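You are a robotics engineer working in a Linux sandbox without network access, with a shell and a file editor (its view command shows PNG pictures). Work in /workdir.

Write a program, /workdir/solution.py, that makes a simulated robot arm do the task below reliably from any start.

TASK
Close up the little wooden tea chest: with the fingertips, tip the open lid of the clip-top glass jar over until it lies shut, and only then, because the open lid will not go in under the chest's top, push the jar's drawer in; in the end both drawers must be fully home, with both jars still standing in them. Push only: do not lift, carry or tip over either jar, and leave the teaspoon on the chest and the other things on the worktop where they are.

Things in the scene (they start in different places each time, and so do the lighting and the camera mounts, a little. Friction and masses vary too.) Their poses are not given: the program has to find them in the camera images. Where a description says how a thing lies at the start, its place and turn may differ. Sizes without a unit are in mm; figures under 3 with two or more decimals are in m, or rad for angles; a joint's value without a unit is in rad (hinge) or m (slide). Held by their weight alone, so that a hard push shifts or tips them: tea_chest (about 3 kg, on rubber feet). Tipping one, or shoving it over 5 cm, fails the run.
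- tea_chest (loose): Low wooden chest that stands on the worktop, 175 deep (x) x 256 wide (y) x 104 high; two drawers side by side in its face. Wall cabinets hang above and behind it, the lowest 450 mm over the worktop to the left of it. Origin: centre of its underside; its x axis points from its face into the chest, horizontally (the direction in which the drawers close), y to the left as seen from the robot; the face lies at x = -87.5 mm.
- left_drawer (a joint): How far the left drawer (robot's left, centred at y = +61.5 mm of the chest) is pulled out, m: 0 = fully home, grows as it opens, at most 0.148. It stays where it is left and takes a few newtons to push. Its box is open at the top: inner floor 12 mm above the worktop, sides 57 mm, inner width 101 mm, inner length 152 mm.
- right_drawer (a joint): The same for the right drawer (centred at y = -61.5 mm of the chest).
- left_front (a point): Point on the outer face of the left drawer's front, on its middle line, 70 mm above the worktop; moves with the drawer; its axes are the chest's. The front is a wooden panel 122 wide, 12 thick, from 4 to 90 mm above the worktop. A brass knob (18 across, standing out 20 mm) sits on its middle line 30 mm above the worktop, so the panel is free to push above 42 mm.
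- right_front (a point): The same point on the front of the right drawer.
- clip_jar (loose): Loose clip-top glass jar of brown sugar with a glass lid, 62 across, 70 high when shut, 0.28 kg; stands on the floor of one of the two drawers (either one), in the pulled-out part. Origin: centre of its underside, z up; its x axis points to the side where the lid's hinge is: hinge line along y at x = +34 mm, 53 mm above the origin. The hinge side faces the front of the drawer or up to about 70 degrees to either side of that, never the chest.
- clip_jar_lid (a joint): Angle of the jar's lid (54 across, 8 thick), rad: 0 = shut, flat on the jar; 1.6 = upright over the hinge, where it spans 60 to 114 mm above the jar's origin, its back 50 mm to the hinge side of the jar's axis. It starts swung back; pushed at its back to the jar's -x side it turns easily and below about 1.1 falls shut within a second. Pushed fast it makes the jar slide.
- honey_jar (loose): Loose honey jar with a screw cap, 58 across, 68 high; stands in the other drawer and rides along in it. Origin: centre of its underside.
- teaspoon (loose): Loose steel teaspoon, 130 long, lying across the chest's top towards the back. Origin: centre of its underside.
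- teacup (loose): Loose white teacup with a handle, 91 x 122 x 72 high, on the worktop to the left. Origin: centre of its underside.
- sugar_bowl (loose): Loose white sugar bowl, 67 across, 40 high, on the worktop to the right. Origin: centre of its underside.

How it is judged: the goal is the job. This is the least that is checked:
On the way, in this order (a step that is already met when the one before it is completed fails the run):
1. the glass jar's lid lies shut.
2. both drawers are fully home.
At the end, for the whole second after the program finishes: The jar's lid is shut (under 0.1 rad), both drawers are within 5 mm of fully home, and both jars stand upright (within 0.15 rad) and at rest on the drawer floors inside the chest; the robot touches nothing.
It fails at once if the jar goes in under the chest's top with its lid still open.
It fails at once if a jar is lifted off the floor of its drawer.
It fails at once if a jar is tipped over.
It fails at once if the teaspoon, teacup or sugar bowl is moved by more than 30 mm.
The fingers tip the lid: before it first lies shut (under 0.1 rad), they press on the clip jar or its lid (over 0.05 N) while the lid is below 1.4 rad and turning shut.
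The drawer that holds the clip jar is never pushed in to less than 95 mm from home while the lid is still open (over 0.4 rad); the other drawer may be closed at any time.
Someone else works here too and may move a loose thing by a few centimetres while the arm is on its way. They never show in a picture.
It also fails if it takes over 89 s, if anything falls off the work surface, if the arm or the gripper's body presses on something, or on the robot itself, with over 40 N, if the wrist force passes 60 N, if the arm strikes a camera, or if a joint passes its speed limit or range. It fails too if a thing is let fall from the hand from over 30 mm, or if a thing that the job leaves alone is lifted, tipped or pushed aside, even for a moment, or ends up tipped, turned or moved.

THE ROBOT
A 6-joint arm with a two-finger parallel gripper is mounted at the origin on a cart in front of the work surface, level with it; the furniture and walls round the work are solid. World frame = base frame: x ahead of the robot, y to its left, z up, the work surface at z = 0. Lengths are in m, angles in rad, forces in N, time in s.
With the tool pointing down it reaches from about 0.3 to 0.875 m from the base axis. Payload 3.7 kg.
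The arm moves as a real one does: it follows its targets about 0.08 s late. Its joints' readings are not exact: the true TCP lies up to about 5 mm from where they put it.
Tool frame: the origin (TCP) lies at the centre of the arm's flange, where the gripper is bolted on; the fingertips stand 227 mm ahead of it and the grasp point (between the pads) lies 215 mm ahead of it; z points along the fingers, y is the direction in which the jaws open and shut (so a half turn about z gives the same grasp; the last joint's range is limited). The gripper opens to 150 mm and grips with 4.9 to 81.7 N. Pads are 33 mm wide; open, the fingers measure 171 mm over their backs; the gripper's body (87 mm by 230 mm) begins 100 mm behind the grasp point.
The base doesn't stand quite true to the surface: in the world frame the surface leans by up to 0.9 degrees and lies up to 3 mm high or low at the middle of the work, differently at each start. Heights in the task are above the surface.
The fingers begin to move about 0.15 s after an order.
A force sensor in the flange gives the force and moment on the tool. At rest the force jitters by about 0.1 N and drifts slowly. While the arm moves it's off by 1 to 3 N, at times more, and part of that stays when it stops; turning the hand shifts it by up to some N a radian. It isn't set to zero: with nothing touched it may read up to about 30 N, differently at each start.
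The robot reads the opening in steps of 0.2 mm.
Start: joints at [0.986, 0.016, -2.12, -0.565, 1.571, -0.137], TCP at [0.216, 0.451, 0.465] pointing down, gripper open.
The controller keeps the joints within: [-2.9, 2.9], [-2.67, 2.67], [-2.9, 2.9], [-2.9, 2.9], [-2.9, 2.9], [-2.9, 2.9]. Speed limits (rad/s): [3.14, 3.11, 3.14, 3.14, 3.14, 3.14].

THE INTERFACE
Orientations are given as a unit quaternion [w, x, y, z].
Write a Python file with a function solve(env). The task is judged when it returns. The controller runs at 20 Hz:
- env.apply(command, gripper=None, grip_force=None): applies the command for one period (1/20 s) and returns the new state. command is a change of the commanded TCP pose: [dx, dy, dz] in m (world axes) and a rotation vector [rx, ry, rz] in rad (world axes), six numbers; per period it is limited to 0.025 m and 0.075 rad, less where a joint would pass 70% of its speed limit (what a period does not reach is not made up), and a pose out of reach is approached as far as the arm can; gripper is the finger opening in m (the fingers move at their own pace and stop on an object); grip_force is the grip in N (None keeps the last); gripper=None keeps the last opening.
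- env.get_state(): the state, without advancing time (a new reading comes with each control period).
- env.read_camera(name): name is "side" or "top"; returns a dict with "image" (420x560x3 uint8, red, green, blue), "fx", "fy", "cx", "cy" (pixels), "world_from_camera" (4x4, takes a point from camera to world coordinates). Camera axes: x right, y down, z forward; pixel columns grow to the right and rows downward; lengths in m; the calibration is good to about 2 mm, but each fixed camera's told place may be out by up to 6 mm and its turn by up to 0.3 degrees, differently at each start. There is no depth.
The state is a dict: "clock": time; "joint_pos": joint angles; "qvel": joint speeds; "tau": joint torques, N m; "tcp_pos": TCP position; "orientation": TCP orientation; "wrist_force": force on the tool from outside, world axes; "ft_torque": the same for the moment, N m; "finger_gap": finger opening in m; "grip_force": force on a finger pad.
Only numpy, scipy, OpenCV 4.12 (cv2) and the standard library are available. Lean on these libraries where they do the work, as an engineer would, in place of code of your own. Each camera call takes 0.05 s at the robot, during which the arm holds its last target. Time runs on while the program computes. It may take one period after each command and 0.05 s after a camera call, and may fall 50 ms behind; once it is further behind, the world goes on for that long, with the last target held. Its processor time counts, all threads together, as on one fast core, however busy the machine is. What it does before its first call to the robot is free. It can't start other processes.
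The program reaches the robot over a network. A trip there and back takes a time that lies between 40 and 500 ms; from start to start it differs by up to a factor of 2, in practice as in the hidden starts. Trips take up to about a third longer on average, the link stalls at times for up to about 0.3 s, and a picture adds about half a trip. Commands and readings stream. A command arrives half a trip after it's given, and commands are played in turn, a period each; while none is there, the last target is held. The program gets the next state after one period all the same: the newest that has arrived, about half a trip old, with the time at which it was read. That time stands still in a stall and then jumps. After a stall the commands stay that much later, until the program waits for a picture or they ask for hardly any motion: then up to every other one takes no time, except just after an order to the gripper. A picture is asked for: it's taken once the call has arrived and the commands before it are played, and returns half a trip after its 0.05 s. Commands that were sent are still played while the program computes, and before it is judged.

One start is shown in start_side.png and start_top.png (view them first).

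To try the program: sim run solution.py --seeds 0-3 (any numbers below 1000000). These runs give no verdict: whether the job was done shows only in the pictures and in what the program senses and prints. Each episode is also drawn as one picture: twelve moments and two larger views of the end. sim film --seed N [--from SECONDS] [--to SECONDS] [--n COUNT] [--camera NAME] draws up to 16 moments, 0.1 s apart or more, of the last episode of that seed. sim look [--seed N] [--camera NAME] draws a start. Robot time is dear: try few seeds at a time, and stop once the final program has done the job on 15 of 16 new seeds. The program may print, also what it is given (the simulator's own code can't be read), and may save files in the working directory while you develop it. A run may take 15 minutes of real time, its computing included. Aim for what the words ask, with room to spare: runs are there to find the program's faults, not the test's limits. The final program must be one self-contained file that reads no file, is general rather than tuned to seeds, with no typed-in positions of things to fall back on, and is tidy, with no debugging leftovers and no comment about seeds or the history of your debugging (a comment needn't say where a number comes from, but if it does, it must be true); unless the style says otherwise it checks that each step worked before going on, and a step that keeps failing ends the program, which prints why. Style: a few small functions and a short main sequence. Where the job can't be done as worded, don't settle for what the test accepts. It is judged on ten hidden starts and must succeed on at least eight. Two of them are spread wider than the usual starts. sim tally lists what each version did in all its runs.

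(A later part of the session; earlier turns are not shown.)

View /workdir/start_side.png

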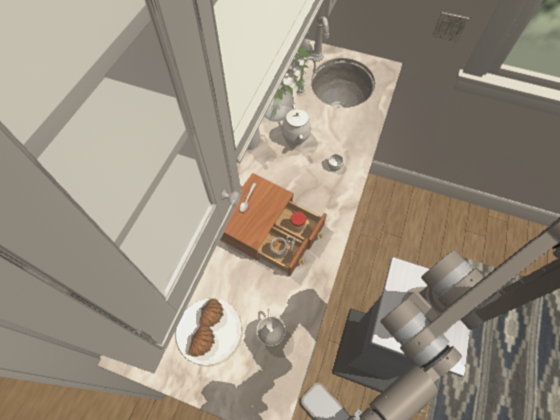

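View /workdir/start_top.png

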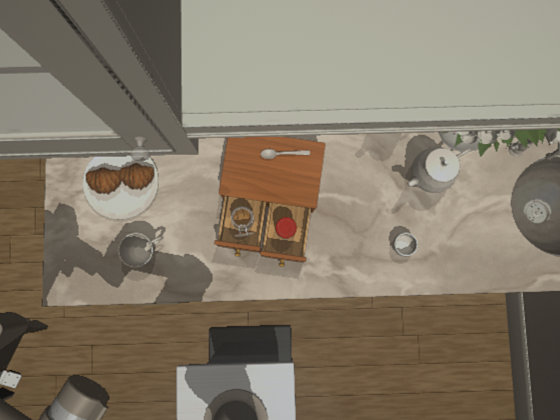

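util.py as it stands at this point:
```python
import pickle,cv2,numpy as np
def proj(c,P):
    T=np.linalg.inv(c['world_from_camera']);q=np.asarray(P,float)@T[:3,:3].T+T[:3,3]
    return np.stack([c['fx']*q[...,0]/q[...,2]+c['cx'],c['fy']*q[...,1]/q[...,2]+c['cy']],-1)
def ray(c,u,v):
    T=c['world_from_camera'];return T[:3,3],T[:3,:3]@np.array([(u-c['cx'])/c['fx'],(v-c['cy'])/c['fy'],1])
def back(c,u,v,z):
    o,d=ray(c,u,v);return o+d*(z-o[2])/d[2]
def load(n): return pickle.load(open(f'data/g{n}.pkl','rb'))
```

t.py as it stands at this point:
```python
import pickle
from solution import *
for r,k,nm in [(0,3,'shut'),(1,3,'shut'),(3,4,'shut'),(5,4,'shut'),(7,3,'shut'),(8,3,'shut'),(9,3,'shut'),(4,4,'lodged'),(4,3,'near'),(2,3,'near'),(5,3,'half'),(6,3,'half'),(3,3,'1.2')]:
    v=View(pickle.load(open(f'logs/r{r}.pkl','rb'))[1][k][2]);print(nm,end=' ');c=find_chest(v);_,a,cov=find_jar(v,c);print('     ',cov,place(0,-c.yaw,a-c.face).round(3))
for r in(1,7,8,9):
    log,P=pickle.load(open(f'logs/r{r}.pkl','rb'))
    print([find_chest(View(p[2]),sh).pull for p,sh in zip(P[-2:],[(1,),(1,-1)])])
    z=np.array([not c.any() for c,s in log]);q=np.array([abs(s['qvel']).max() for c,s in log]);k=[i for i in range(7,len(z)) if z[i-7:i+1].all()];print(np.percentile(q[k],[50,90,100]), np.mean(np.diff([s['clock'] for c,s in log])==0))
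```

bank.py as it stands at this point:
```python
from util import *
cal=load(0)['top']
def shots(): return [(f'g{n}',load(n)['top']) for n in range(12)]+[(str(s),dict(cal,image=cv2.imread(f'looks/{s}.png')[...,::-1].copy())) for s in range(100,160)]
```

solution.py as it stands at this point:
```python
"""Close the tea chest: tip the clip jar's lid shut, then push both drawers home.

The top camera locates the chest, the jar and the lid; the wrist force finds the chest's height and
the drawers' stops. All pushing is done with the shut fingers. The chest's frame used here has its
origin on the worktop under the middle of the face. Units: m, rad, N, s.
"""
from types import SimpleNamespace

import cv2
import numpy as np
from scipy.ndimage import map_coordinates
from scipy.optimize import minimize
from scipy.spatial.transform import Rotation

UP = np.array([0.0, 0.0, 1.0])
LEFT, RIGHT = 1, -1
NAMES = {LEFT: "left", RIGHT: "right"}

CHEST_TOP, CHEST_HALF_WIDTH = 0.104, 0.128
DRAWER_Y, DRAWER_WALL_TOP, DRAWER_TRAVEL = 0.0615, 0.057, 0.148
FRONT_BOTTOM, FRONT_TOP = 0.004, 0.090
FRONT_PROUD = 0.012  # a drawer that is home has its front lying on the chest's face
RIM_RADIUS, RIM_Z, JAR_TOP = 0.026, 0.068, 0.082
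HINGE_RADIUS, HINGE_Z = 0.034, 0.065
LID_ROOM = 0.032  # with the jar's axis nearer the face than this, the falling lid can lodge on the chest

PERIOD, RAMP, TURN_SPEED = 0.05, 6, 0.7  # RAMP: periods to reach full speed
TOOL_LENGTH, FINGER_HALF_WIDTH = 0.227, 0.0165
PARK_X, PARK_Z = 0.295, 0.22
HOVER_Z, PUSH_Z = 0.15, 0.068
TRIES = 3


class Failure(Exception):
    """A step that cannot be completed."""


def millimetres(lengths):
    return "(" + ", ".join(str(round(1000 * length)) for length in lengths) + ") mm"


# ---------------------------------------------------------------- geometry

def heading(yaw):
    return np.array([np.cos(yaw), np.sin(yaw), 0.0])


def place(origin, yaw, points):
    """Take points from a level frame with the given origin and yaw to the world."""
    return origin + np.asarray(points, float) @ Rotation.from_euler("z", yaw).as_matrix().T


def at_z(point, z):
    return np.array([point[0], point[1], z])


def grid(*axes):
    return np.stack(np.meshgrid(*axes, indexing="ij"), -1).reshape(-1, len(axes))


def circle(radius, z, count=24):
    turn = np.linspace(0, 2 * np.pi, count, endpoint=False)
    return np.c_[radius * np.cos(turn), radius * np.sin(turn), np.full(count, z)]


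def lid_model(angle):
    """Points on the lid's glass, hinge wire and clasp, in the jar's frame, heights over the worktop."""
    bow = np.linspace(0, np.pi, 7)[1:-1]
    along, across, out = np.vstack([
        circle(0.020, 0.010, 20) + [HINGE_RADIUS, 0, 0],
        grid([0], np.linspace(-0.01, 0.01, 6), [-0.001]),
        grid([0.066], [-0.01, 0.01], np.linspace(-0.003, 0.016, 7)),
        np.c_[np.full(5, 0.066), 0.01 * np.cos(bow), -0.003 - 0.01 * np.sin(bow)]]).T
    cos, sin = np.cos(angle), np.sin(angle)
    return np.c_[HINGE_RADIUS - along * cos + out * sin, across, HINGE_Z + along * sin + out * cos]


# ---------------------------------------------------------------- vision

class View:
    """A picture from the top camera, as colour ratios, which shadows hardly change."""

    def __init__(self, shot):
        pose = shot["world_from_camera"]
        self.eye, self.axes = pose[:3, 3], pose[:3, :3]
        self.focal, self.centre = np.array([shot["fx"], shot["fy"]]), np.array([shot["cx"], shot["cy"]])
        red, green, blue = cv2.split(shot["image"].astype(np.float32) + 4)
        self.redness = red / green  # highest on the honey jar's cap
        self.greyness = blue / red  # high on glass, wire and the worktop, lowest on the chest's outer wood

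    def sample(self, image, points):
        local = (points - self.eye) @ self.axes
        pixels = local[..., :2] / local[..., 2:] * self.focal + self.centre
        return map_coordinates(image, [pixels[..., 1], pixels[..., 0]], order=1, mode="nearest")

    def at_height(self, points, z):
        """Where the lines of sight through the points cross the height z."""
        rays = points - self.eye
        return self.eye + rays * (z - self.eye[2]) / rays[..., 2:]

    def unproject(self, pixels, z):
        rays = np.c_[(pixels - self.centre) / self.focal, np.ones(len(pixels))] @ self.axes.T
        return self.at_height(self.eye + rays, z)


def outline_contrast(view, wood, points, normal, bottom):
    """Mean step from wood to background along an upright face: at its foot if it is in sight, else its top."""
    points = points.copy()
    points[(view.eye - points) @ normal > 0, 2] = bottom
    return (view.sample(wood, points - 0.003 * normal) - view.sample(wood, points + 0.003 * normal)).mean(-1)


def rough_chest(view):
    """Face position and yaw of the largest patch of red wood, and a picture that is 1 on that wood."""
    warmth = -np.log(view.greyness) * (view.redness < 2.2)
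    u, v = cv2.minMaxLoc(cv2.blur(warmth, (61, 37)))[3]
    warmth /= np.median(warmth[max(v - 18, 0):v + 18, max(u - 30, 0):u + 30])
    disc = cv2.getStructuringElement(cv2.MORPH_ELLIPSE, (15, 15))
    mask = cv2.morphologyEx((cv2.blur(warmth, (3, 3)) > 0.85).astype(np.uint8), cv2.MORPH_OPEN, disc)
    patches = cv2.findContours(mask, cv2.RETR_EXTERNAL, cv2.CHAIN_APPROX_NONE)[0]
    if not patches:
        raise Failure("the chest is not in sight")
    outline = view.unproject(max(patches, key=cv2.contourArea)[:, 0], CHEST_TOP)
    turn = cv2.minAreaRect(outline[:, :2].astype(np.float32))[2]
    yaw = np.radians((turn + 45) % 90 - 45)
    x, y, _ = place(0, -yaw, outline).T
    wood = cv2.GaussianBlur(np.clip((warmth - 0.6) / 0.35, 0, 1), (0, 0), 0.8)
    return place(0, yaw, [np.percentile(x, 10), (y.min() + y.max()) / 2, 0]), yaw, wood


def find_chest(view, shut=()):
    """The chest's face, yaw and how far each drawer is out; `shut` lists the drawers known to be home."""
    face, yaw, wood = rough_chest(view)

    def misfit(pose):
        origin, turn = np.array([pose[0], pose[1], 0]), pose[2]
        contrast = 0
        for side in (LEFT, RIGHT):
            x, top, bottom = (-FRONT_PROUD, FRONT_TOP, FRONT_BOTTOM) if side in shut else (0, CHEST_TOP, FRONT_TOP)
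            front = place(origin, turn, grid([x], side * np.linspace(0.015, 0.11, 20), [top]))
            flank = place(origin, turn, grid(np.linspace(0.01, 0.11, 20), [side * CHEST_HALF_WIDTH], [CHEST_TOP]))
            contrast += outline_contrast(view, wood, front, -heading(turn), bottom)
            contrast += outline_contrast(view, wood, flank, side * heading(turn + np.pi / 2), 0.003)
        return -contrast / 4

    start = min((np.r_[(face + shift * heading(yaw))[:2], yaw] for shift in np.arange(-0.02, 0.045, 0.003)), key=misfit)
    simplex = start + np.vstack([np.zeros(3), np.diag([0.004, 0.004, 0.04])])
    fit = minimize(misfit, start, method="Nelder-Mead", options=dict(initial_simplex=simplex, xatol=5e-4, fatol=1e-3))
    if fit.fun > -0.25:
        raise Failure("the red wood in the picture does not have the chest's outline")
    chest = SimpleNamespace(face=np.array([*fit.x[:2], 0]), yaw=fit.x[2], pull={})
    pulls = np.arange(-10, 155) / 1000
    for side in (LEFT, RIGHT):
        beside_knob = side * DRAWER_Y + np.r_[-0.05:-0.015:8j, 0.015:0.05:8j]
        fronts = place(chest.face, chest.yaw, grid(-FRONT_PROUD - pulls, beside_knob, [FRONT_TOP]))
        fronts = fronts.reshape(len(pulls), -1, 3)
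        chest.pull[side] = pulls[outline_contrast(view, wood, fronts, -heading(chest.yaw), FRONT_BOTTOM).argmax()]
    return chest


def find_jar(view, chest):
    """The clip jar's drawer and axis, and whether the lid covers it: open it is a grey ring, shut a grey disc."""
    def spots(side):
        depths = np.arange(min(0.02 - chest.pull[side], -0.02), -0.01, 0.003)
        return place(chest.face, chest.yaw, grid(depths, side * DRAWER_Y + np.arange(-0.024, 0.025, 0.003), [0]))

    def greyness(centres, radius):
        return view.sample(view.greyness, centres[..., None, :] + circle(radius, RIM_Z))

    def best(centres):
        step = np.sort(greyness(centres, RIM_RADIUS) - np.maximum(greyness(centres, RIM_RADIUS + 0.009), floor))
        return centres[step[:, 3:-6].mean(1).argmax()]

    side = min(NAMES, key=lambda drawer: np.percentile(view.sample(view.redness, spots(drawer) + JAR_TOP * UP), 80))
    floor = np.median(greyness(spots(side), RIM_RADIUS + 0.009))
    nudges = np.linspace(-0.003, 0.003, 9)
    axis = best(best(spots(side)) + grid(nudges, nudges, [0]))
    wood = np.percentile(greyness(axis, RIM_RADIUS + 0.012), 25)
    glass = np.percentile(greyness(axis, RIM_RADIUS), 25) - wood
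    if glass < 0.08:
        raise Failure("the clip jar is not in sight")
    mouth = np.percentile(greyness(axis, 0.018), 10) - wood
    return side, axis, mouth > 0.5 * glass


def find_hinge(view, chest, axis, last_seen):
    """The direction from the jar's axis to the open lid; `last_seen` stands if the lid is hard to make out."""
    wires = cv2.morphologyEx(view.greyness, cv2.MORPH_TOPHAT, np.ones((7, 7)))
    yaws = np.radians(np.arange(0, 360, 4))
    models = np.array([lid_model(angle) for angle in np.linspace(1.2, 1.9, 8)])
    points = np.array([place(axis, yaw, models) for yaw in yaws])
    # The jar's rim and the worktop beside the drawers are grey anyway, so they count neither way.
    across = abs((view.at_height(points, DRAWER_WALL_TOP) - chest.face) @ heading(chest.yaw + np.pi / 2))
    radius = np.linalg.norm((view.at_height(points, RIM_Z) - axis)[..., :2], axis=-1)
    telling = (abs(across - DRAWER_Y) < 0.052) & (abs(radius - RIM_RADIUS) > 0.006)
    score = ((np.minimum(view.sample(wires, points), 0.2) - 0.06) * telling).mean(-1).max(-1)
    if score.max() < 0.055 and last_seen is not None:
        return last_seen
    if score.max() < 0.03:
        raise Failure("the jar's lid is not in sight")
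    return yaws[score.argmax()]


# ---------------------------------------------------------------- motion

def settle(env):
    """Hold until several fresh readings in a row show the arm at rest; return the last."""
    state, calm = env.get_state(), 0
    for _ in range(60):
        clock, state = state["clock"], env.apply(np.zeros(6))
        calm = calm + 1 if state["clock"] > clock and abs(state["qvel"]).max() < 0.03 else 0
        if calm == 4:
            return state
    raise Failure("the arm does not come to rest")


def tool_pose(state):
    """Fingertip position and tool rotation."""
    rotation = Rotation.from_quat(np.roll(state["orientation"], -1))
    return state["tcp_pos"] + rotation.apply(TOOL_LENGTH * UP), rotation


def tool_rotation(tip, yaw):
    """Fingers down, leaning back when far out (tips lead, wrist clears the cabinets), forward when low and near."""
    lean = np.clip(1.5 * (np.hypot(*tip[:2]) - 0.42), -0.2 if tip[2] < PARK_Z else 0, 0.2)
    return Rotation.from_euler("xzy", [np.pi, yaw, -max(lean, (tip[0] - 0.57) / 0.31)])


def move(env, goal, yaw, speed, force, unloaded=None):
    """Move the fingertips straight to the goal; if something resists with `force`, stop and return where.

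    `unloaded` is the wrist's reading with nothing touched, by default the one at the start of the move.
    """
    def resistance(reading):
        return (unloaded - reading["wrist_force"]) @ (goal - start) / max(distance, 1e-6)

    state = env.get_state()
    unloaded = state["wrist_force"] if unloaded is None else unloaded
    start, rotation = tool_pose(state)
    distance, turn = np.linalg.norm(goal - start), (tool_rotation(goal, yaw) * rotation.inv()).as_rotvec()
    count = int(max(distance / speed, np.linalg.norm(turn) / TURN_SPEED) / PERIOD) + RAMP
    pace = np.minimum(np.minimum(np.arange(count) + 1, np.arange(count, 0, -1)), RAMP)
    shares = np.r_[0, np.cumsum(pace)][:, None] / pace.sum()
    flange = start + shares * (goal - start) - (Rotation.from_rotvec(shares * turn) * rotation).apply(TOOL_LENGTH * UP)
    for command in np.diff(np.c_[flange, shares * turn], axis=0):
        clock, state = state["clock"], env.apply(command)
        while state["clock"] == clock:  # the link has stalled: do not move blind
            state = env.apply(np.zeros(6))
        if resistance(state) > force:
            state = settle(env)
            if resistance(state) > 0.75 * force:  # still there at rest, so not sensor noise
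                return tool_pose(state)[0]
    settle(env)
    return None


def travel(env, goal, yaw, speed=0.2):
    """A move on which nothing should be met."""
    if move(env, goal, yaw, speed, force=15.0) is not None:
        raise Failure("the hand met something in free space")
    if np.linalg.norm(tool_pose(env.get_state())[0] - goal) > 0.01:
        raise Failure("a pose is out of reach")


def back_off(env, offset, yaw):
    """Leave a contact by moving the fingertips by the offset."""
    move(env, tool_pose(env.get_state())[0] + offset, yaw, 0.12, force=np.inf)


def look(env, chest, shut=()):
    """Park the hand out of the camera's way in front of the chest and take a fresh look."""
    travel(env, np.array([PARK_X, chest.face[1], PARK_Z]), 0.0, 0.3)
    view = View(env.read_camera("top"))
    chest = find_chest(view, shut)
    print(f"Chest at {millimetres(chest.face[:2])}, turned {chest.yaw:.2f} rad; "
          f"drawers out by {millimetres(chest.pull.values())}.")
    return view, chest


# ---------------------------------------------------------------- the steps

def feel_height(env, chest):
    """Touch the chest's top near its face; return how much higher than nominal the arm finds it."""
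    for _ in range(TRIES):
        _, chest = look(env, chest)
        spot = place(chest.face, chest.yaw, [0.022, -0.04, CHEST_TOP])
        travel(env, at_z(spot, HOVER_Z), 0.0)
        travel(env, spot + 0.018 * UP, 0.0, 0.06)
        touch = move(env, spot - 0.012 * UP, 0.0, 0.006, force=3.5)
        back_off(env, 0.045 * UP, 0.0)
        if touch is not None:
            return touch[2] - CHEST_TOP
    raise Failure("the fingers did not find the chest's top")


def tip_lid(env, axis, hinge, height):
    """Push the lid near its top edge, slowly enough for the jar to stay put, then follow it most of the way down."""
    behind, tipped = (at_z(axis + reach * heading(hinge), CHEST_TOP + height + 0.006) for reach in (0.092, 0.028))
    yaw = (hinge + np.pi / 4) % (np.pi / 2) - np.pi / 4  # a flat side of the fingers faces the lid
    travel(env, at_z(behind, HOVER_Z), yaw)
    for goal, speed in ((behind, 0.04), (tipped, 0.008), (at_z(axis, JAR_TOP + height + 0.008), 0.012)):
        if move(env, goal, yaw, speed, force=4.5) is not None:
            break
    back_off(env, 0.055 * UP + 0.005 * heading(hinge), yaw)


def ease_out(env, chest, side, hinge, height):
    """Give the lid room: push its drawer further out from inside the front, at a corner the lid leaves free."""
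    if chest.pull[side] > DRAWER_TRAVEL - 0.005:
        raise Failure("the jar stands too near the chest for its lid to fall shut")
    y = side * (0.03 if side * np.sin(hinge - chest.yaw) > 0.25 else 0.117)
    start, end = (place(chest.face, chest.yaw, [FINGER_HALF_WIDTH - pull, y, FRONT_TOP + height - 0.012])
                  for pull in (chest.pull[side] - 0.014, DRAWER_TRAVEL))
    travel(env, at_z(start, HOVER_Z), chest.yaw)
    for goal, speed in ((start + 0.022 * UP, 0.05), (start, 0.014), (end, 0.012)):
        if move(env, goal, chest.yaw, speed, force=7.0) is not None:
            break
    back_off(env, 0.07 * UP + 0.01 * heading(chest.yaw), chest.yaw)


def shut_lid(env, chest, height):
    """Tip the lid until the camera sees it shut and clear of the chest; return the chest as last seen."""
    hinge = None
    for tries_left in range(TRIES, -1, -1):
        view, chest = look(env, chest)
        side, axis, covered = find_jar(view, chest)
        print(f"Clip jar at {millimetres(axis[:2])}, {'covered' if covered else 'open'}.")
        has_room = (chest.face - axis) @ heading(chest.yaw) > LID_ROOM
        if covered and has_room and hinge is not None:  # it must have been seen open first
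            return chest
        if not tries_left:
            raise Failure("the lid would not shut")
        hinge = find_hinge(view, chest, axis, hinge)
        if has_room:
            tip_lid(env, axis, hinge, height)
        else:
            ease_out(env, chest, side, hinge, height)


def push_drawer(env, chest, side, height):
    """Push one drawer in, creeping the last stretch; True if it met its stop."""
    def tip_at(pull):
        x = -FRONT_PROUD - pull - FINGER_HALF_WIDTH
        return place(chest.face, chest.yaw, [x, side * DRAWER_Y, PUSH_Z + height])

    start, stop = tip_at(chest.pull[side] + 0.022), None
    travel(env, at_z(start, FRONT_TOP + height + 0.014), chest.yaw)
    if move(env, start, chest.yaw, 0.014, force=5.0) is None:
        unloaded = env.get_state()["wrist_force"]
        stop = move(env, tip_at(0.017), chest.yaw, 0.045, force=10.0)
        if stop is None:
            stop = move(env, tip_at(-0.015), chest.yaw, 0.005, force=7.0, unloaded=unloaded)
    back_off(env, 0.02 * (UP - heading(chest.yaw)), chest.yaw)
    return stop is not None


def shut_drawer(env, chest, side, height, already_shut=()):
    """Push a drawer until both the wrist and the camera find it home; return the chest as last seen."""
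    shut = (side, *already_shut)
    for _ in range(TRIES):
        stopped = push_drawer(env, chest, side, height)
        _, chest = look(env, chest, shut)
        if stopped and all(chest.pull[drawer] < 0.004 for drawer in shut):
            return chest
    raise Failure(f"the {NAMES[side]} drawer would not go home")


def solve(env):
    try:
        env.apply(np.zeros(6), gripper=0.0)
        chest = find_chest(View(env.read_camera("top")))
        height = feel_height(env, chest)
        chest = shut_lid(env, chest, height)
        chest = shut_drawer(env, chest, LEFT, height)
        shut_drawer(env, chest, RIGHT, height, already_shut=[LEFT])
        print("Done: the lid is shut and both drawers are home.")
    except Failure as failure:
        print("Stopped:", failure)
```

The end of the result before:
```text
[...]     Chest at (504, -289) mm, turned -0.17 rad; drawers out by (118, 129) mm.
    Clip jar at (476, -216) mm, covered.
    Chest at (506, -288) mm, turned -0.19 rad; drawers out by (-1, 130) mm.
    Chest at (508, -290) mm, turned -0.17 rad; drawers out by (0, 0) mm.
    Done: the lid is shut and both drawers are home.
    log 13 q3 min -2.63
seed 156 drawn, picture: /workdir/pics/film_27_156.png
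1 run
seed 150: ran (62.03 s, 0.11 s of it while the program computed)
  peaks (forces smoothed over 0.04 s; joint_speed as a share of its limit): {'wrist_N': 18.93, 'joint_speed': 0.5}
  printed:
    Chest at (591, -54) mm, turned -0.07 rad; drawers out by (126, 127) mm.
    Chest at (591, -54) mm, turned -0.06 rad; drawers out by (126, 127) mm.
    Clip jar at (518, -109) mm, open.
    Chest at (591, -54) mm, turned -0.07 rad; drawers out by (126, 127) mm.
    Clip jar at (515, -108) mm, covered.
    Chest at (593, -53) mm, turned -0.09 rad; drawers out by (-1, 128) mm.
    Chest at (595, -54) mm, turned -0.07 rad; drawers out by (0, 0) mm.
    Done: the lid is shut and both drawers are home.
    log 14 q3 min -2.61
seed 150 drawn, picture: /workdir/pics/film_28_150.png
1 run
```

```bash
cd /workdir; cat > t.py <<'E'
from util import *
from solution import *
rows=[]
for r in range(11,15):
    P=pickle.load(open(f'logs/r{r}.pkl','rb'))[1];c=find_chest(View(P[0][2]));u,v=proj(P[0][2],c.face+[-.04,0,.08]).astype(int)
    rows.append(np.hstack([cv2.resize(p[2]['image'][v-45:v+50,u-60:u+60,::-1],None,fx=3.6,fy=3.6,interpolation=cv2.INTER_CUBIC) for p in P[2:]]))
cv2.imwrite('pics/a.png',np.vstack(rows))
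E
python3 t.py
```

View /workdir/pics/a.png

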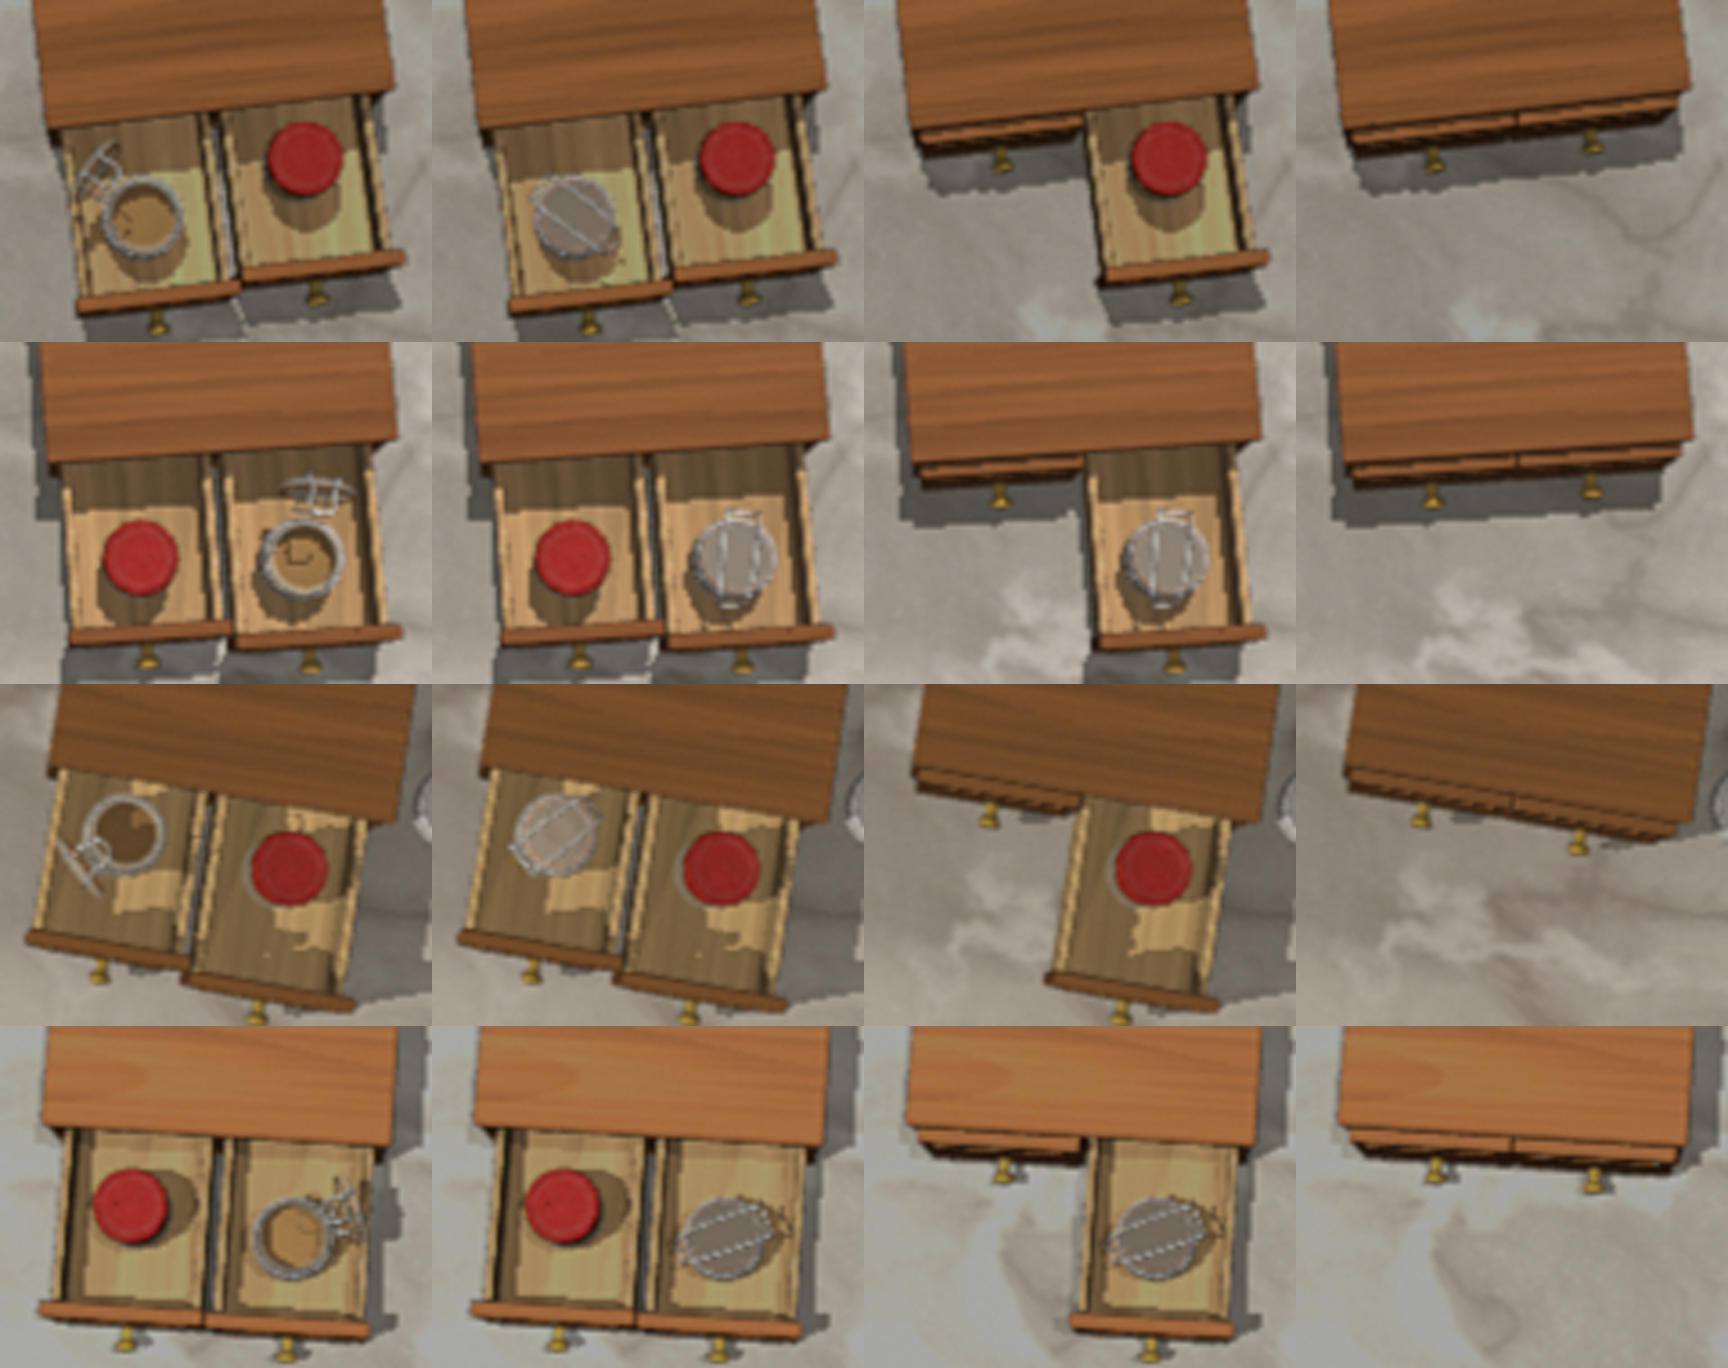

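```bash
cd /workdir; cat > edit.py <<'E'
s=open('solution.py').read()
def rep(a,b):
    global s
    assert s.count(a)==1,a
    s=s.replace(a,b)
rep('''        return centres[step[:, 3:-6].mean(1).argmax()]

''','''        return centres[step[:, 3:-6].mean(1).argmax()]  # a trimmed mean round the rim

    # The clip jar stands in the drawer that does not show the honey jar's red cap.
''')
rep('''    def spots(side):
        depths = np.arange(min(0.02 - chest.pull[side], -0.02), -0.01, 0.003)
        return place(chest.face, chest.yaw, grid(depths, side * DRAWER_Y +''','''    def spots(drawer):
        depths = np.arange(min(0.02 - chest.pull[drawer], -0.02), -0.01, 0.003)
        return place(chest.face, chest.yaw, grid(depths, drawer * DRAWER_Y +''')
rep('''    for _ in range(TRIES):
        _, chest = look(env, chest)
        spot''','''    for _attempt in range(TRIES):
        _, chest = look(env, chest)
        spot''')
rep('''    for _ in range(TRIES):
        stopped''','''    for _attempt in range(TRIES):
        stopped''')
rep('lists the drawers known to be home','lists the drawers that have been pushed in')
rep('''f"drawers out by {''','''f"left and right drawer out by {''')
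open('solution.py','w').write(s)
E
python3 edit.py; sim run solution.py --seeds 5000-5003
```

```text
seed 5000: ran (57.85 s)
  peaks (forces smoothed over 0.04 s; joint_speed as a share of its limit): {'wrist_N': 17.78, 'joint_speed': 0.37}
  printed:
    Chest at (562, -265) mm, turned -0.19 rad; left and right drawer out by (116, 123) mm.
    Chest at (562, -265) mm, turned -0.19 rad; left and right drawer out by (116, 123) mm.
    Clip jar at (492, -316) mm, open.
    Chest at (562, -265) mm, turned -0.19 rad; left and right drawer out by (116, 123) mm.
    Clip jar at (489, -315) mm, covered.
    Chest at (564, -264) mm, turned -0.22 rad; left and right drawer out by (-1, 124) mm.
    Chest at (566, -265) mm, turned -0.19 rad; left and right drawer out by (0, 0) mm.
    Done: the lid is shut and both drawers are home.
seed 5001: ran (63.14 s)
  peaks (forces smoothed over 0.04 s; joint_speed as a share of its limit): {'wrist_N': 18.67, 'joint_speed': 0.41}
  printed:
    Chest at (580, -168) mm, turned 0.03 rad; left and right drawer out by (129, 125) mm.
    Chest at (580, -168) mm, turned 0.03 rad; left and right drawer out by (129, 125) mm.
    Clip jar at (532, -108) mm, open.
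    Chest at (580, -168) mm, turned 0.03 rad; left and right drawer out by (129, 125) mm.
    Clip jar at (529, -112) mm, covered.
    Chest at (583, -166) mm, turned 0.01 rad; left and right drawer out by (-1, 125) mm.
    Chest at (585, -168) mm, turned 0.03 rad; left and right drawer out by (0, 0) mm.
    Done: the lid is shut and both drawers are home.
seed 5002: ran (59.94 s)
  peaks (forces smoothed over 0.04 s; joint_speed as a share of its limit): {'wrist_N': 19.04, 'joint_speed': 0.47}
  printed:
    Chest at (598, -98) mm, turned -0.14 rad; left and right drawer out by (119, 119) mm.
    Chest at (598, -98) mm, turned -0.14 rad; left and right drawer out by (119, 119) mm.
    Clip jar at (557, -32) mm, open.
    Chest at (598, -98) mm, turned -0.14 rad; left and right drawer out by (119, 119) mm.
    Clip jar at (554, -33) mm, covered.
    Chest at (600, -97) mm, turned -0.16 rad; left and right drawer out by (-1, 120) mm.
    Chest at (602, -99) mm, turned -0.14 rad; left and right drawer out by (0, 0) mm.
    Done: the lid is shut and both drawers are home.
seed 5003: ran (61.21 s)
  peaks (forces smoothed over 0.04 s; joint_speed as a share of its limit): {'wrist_N': 19.0, 'joint_speed': 0.37}
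  printed:
    Chest at (567, -279) mm, turned -0.09 rad; left and right drawer out by (121, 126) mm.
    Chest at (567, -279) mm, turned -0.09 rad; left and right drawer out by (121, 126) mm.
    Clip jar at (525, -211) mm, open.
    Chest at (567, -279) mm, turned -0.09 rad; left and right drawer out by (121, 126) mm.
    Clip jar at (521, -212) mm, covered.
    Chest at (569, -278) mm, turned -0.10 rad; left and right drawer out by (-9, 126) mm.
    Chest at (579, -280) mm, turned -0.09 rad; left and right drawer out by (0, 0) mm.
    Done: the lid is shut and both drawers are home.
seed 5000 drawn, picture: /workdir/pics/film_32_5000.png
seed 5001 drawn, picture: /workdir/pics/film_32_5001.png
seed 5002 drawn, picture: /workdir/pics/film_32_5002.png
seed 5003 drawn, picture: /workdir/pics/film_32_5003.png
4 run
```

```bash
cd /workdir; f=$(sim look --seed 5003 --camera top | awk '{print $2}'); mv $f looks/5003.png; cat > t.py <<'E'
from bank import *
from solution import *
p=dict(cal,image=cv2.imread('looks/5003.png')[...,::-1].copy());v=View(p);c=find_chest(v);print(c);f,y,wood=rough_chest(v)
u,w=proj(p,c.face+[-.02,0,.08]).astype(int);S=np.s_[w-70:w+70,u-70:u+70]
a=cv2.resize(p['image'][S][...,::-1],None,fx=5,fy=5,interpolation=cv2.INTER_CUBIC)
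cv2.polylines(a,[((proj(p,place(c.face,c.yaw,[[0,-.128,.104],[0,.128,.104]]))-[u-70,w-70]+.5)*5).astype('i4')],0,(255,255,0))
b=cv2.cvtColor(cv2.resize((wood[S]*255).astype('u1'),None,fx=5,fy=5),cv2.COLOR_GRAY2BGR)
cv2.imwrite('pics/a.png',np.hstack([a,b]))
E
python3 t.py
```

View /workdir/pics/a.png

View /workdir/pics/film_32_5003.png

```text
namespace(face=array([ 0.56211149, -0.28124644,  0.        ]), yaw=np.float64(-0.0997310654681233), pull={1: np.float64(0.123), -1: np.float64(0.127)})
```

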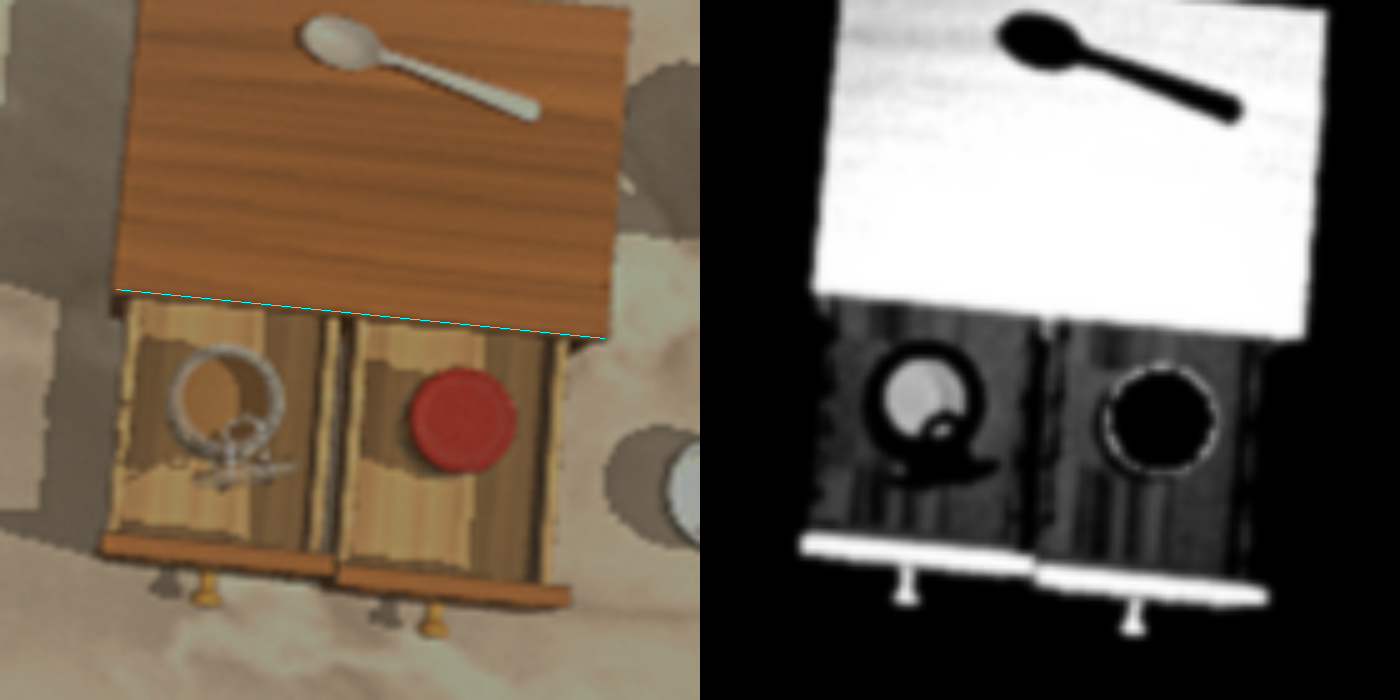

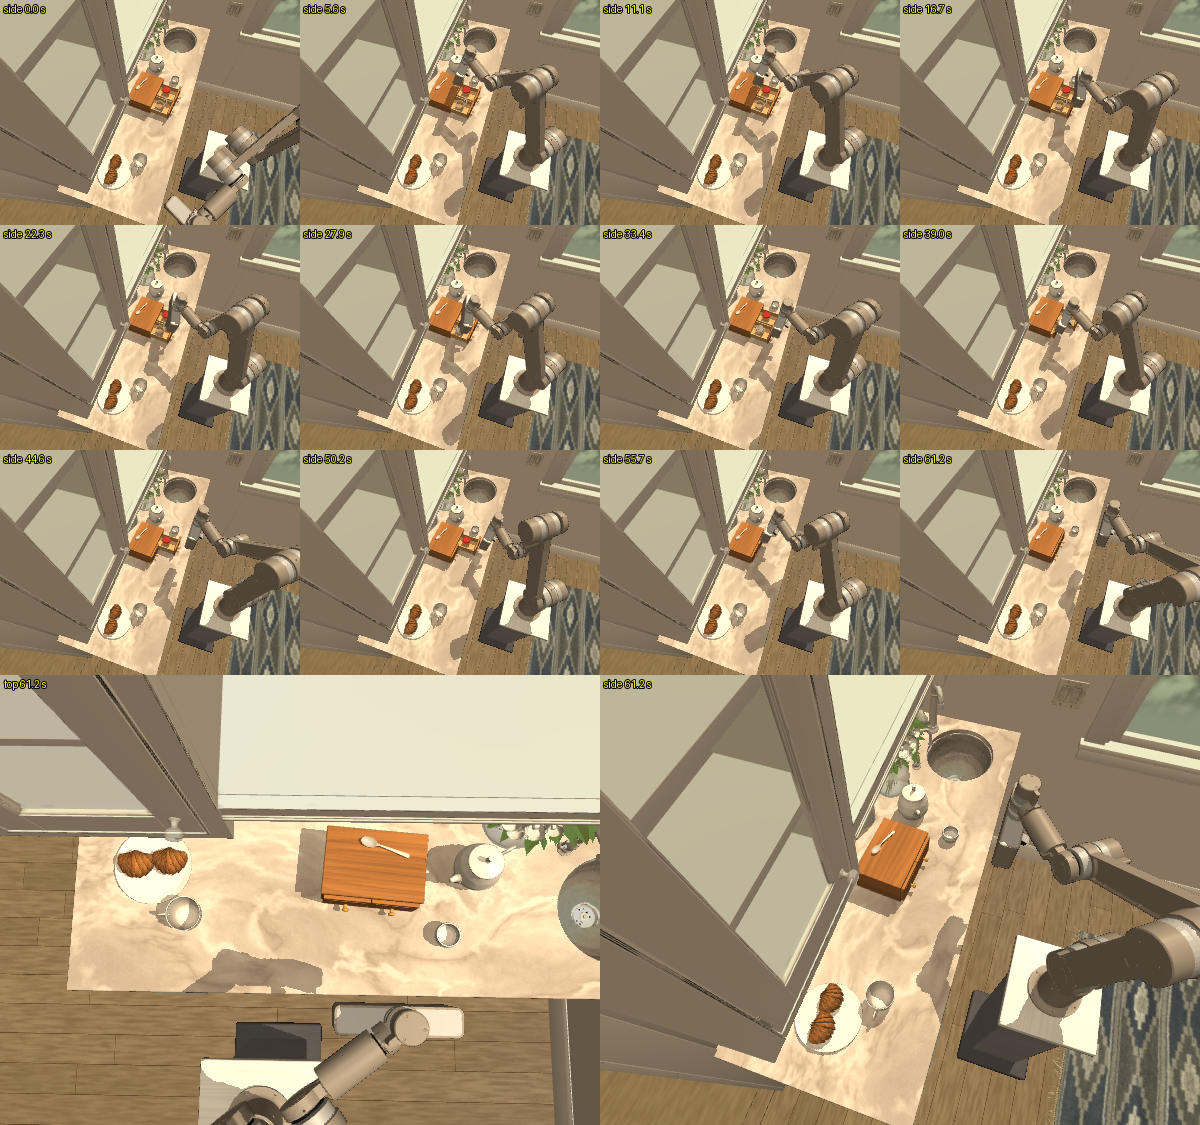

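```bash
cd /workdir; python3 - <<'E'
from util import *
d=load(0);t,s=d['top'],d['side']
o1,d1=ray(t,459,174);o2,d2=ray(s,286.5,113);k=np.linalg.lstsq(np.c_[d1,-d2],o2-o1,rcond=None)[0];print('teapot knob',o1+k[0]*d1)
E
sim run solution.py --seeds 5004-5007 | sed 's/left and right drawer //; s/(forces.*limit)//'
```

```bash
cd /workdir; sim run solution.py --seeds 5008-5011 | sed 's/left and right drawer //; s/(forces.*limit)//'
```

```text
teapot knob [ 0.66686401 -0.56958442  0.11710381]
seed 5004: ran (62.53 s)
  peaks : {'wrist_N': 17.4, 'joint_speed': 0.43}
  printed:
    Chest at (539, -192) mm, turned 0.06 rad; out by (113, 119) mm.
    Chest at (539, -192) mm, turned 0.06 rad; out by (113, 119) mm.
    Clip jar at (486, -135) mm, open.
    Chest at (539, -192) mm, turned 0.05 rad; out by (113, 119) mm.
    Clip jar at (483, -133) mm, covered.
    Chest at (539, -192) mm, turned 0.06 rad; out by (-10, 119) mm.
    Chest at (550, -191) mm, turned 0.05 rad; out by (-1, 0) mm.
    Done: the lid is shut and both drawers are home.
seed 5005: ran (62.96 s)
  peaks : {'wrist_N': 19.41, 'joint_speed': 0.38}
  printed:
    Chest at (578, -188) mm, turned 0.03 rad; out by (132, 124) mm.
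    Chest at (578, -189) mm, turned 0.03 rad; out by (132, 124) mm.
    Clip jar at (526, -250) mm, open.
    Chest at (577, -188) mm, turned 0.03 rad; out by (133, 124) mm.
    Clip jar at (526, -248) mm, covered.
    Chest at (579, -188) mm, turned 0.01 rad; out by (0, 125) mm.
    Chest at (580, -189) mm, turned 0.03 rad; out by (0, 0) mm.
    Done: the lid is shut and both drawers are home.
seed 5006: ran (63.17 s)
  peaks : {'wrist_N': 18.32, 'joint_speed': 0.36}
  printed:
    Chest at (554, -240) mm, turned -0.03 rad; out by (122, 126) mm.
    Chest at (554, -240) mm, turned -0.03 rad; out by (122, 126) mm.
    Clip jar at (510, -179) mm, open.
    Chest at (554, -240) mm, turned -0.03 rad; out by (122, 126) mm.
    Clip jar at (509, -178) mm, covered.
    Chest at (556, -239) mm, turned -0.05 rad; out by (-2, 128) mm.
    Chest at (559, -240) mm, turned -0.03 rad; out by (0, 0) mm.
    Done: the lid is shut and both drawers are home.
seed 5007: ran (61.68 s)
  peaks : {'wrist_N': 20.03, 'joint_speed': 0.4}
  printed:
    Chest at (546, -206) mm, turned 0.02 rad; out by (114, 114) mm.
    Chest at (546, -206) mm, turned 0.02 rad; out by (115, 113) mm.
    Clip jar at (497, -265) mm, open.
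    Chest at (546, -206) mm, turned 0.02 rad; out by (114, 113) mm.
    Clip jar at (496, -263) mm, covered.
    Chest at (549, -204) mm, turned 0.00 rad; out by (0, 115) mm.
    Chest at (550, -206) mm, turned 0.03 rad; out by (0, 0) mm.
    Done: the lid is shut and both drawers are home.
seed 5004 drawn, picture: /workdir/pics/film_36_5004.png
seed 5005 drawn, picture: /workdir/pics/film_36_5005.png
seed 5006 drawn, picture: /workdir/pics/film_36_5006.png
seed 5007 drawn, picture: /workdir/pics/film_36_5007.png
4 run
```

```text
seed 5008: ran (62.74 s)
  peaks : {'wrist_N': 17.47, 'joint_speed': 0.44}
  printed:
    Chest at (570, -143) mm, turned 0.07 rad; out by (112, 119) mm.
    Chest at (570, -143) mm, turned 0.07 rad; out by (112, 119) mm.
    Clip jar at (520, -87) mm, open.
    Chest at (571, -143) mm, turned 0.07 rad; out by (112, 119) mm.
    Clip jar at (518, -88) mm, covered.
    Chest at (573, -141) mm, turned 0.04 rad; out by (-1, 119) mm.
    Chest at (575, -142) mm, turned 0.07 rad; out by (0, 0) mm.
    Done: the lid is shut and both drawers are home.
seed 5009: ran (59.94 s)
  peaks : {'wrist_N': 21.69, 'joint_speed': 0.38}
  printed:
    Chest at (570, -205) mm, turned -0.09 rad; out by (120, 115) mm.
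    Chest at (570, -205) mm, turned -0.09 rad; out by (120, 115) mm.
    Clip jar at (523, -136) mm, open.
    Chest at (570, -205) mm, turned -0.09 rad; out by (121, 115) mm.
    Clip jar at (520, -137) mm, covered.
    Chest at (572, -204) mm, turned -0.12 rad; out by (-1, 116) mm.
    Chest at (575, -206) mm, turned -0.09 rad; out by (0, 0) mm.
    Done: the lid is shut and both drawers are home.
seed 5010: ran (60.15 s)
  peaks : {'wrist_N': 20.03, 'joint_speed': 0.39}
  printed:
    Chest at (537, -230) mm, turned -0.17 rad; out by (133, 125) mm.
    Chest at (537, -230) mm, turned -0.17 rad; out by (133, 125) mm.
    Clip jar at (489, -162) mm, open.
    Chest at (537, -230) mm, turned -0.17 rad; out by (133, 126) mm.
    Clip jar at (486, -161) mm, covered.
    Chest at (538, -229) mm, turned -0.19 rad; out by (-1, 126) mm.
    Chest at (540, -231) mm, turned -0.17 rad; out by (0, 0) mm.
    Done: the lid is shut and both drawers are home.
seed 5011: ran (59.17 s)
  peaks : {'wrist_N': 18.8, 'joint_speed': 0.37}
  printed:
    Chest at (556, -290) mm, turned -0.12 rad; out by (132, 116) mm.
    Chest at (556, -290) mm, turned -0.12 rad; out by (132, 116) mm.
    Clip jar at (511, -220) mm, open.
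    Chest at (556, -290) mm, turned -0.12 rad; out by (132, 116) mm.
    Clip jar at (517, -203) mm, covered.
    Chest at (556, -290) mm, turned -0.13 rad; out by (-10, 115) mm.
    Chest at (583, -293) mm, turned -0.12 rad; out by (0, 0) mm.
    Done: the lid is shut and both drawers are home.
seed 5008 drawn, picture: /workdir/pics/film_40_5008.png
seed 5009 drawn, picture: /workdir/pics/film_40_5009.png
seed 5010 drawn, picture: /workdir/pics/film_40_5010.png
seed 5011 drawn, picture: /workdir/pics/film_40_5011.png
4 run
```

```bash
cd /workdir; f=$(sim look --seed 5011 --camera top | awk '{print $2}'); mv $f looks/5011.png; sed -i 's/5003/5011/' t.py; python3 t.py; sim film --seed 5011 --from 12 --to 59 --n 16 --camera top
```

View /workdir/pics/a.png

View /workdir/pics/film_40_5011.png

```text
namespace(face=array([ 0.55818936, -0.25747635,  0.        ]), yaw=np.float64(-0.10030373677507375), pull={1: np.float64(0.131), -1: np.float64(0.115)})
picture: /workdir/pics/part_3_5011.png
```

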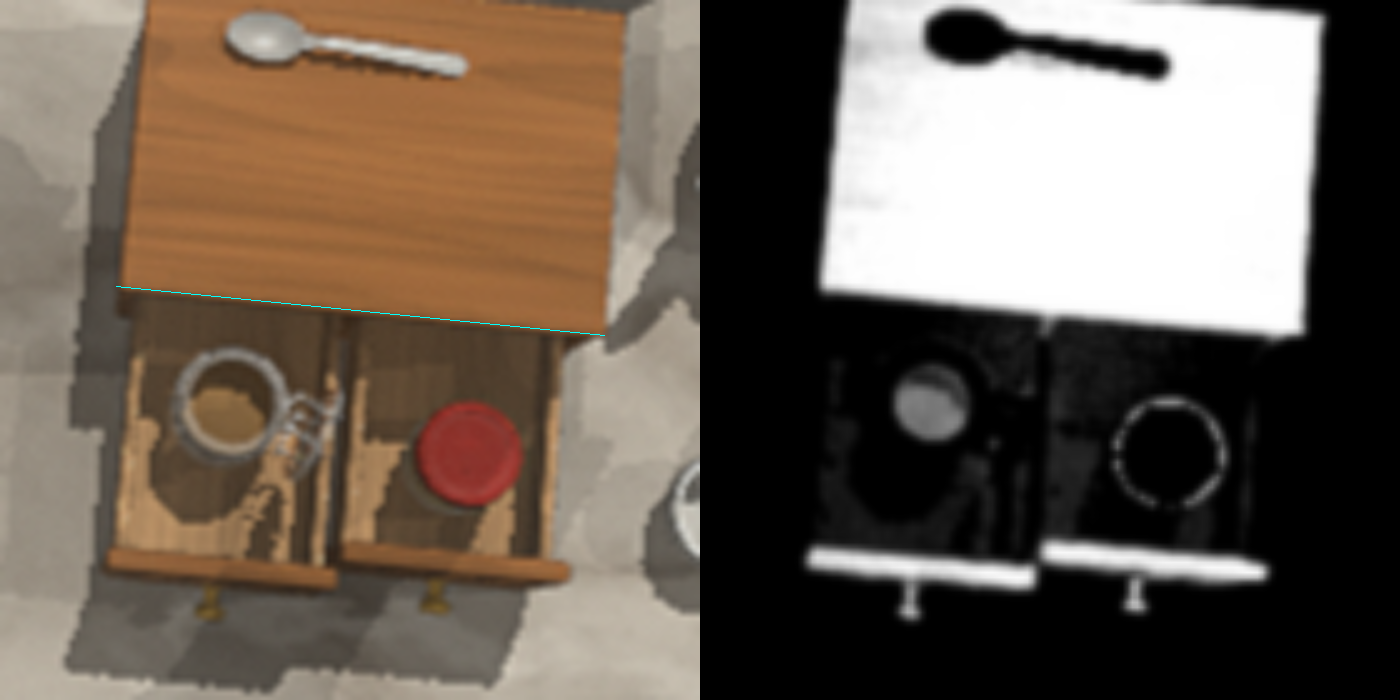

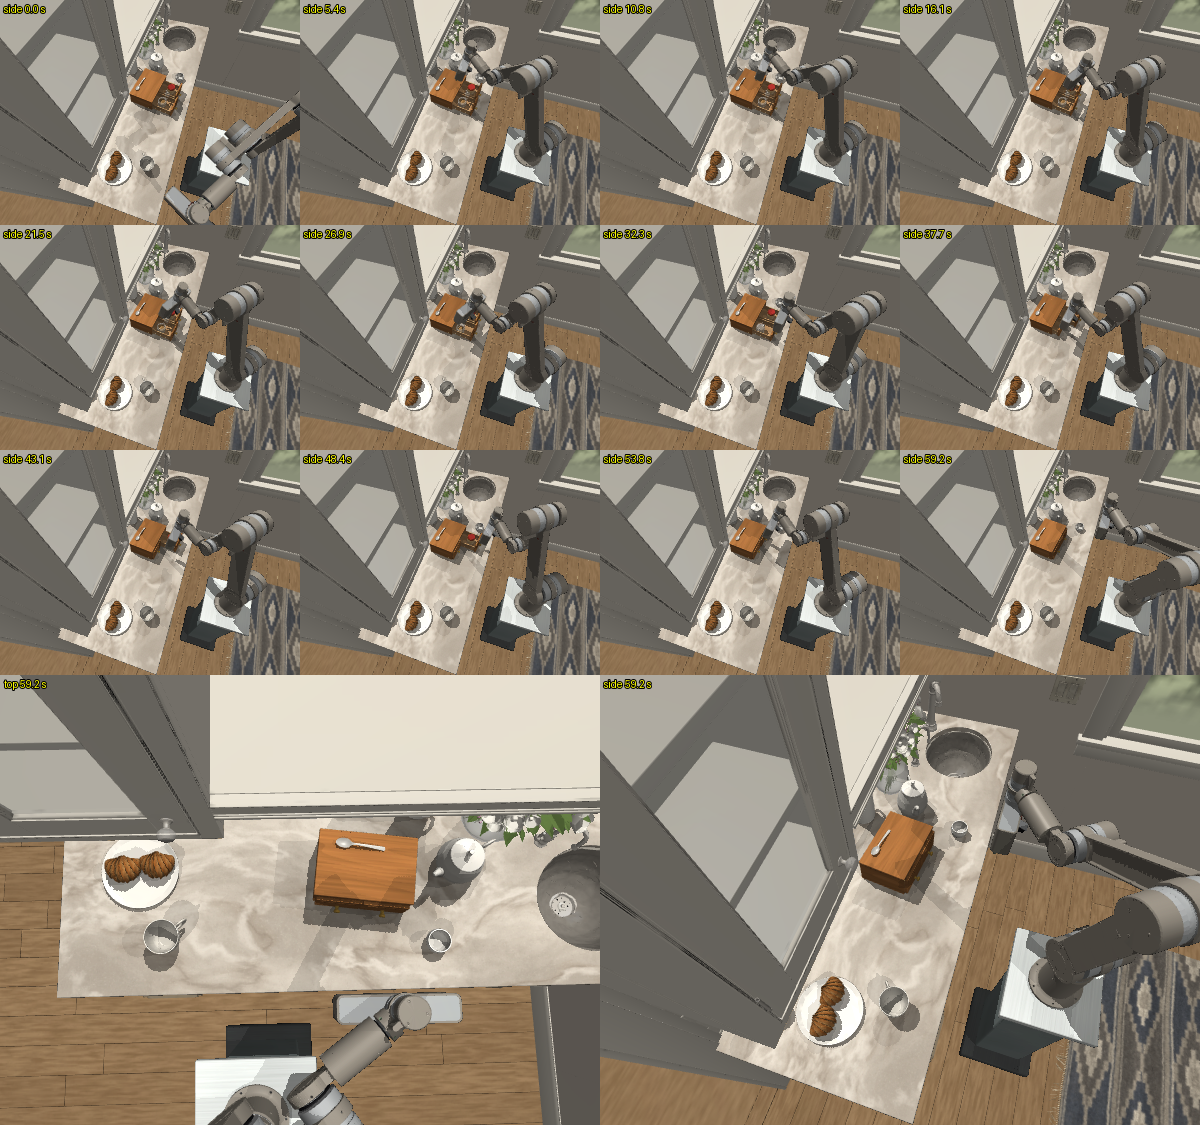

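```bash
cd /workdir; for a in "18 22" "23.3 27.5"; do set -- $a; sim film --seed 5011 --from $1 --to $2 --n 4 --camera side; done; python3 -c "
import cv2;print(cv2.imread('pics/part_4_5011.png').shape)"
```

```text
picture: /workdir/pics/part_4_5011.png
picture: /workdir/pics/part_5_5011.png
(900, 1200, 3)
```

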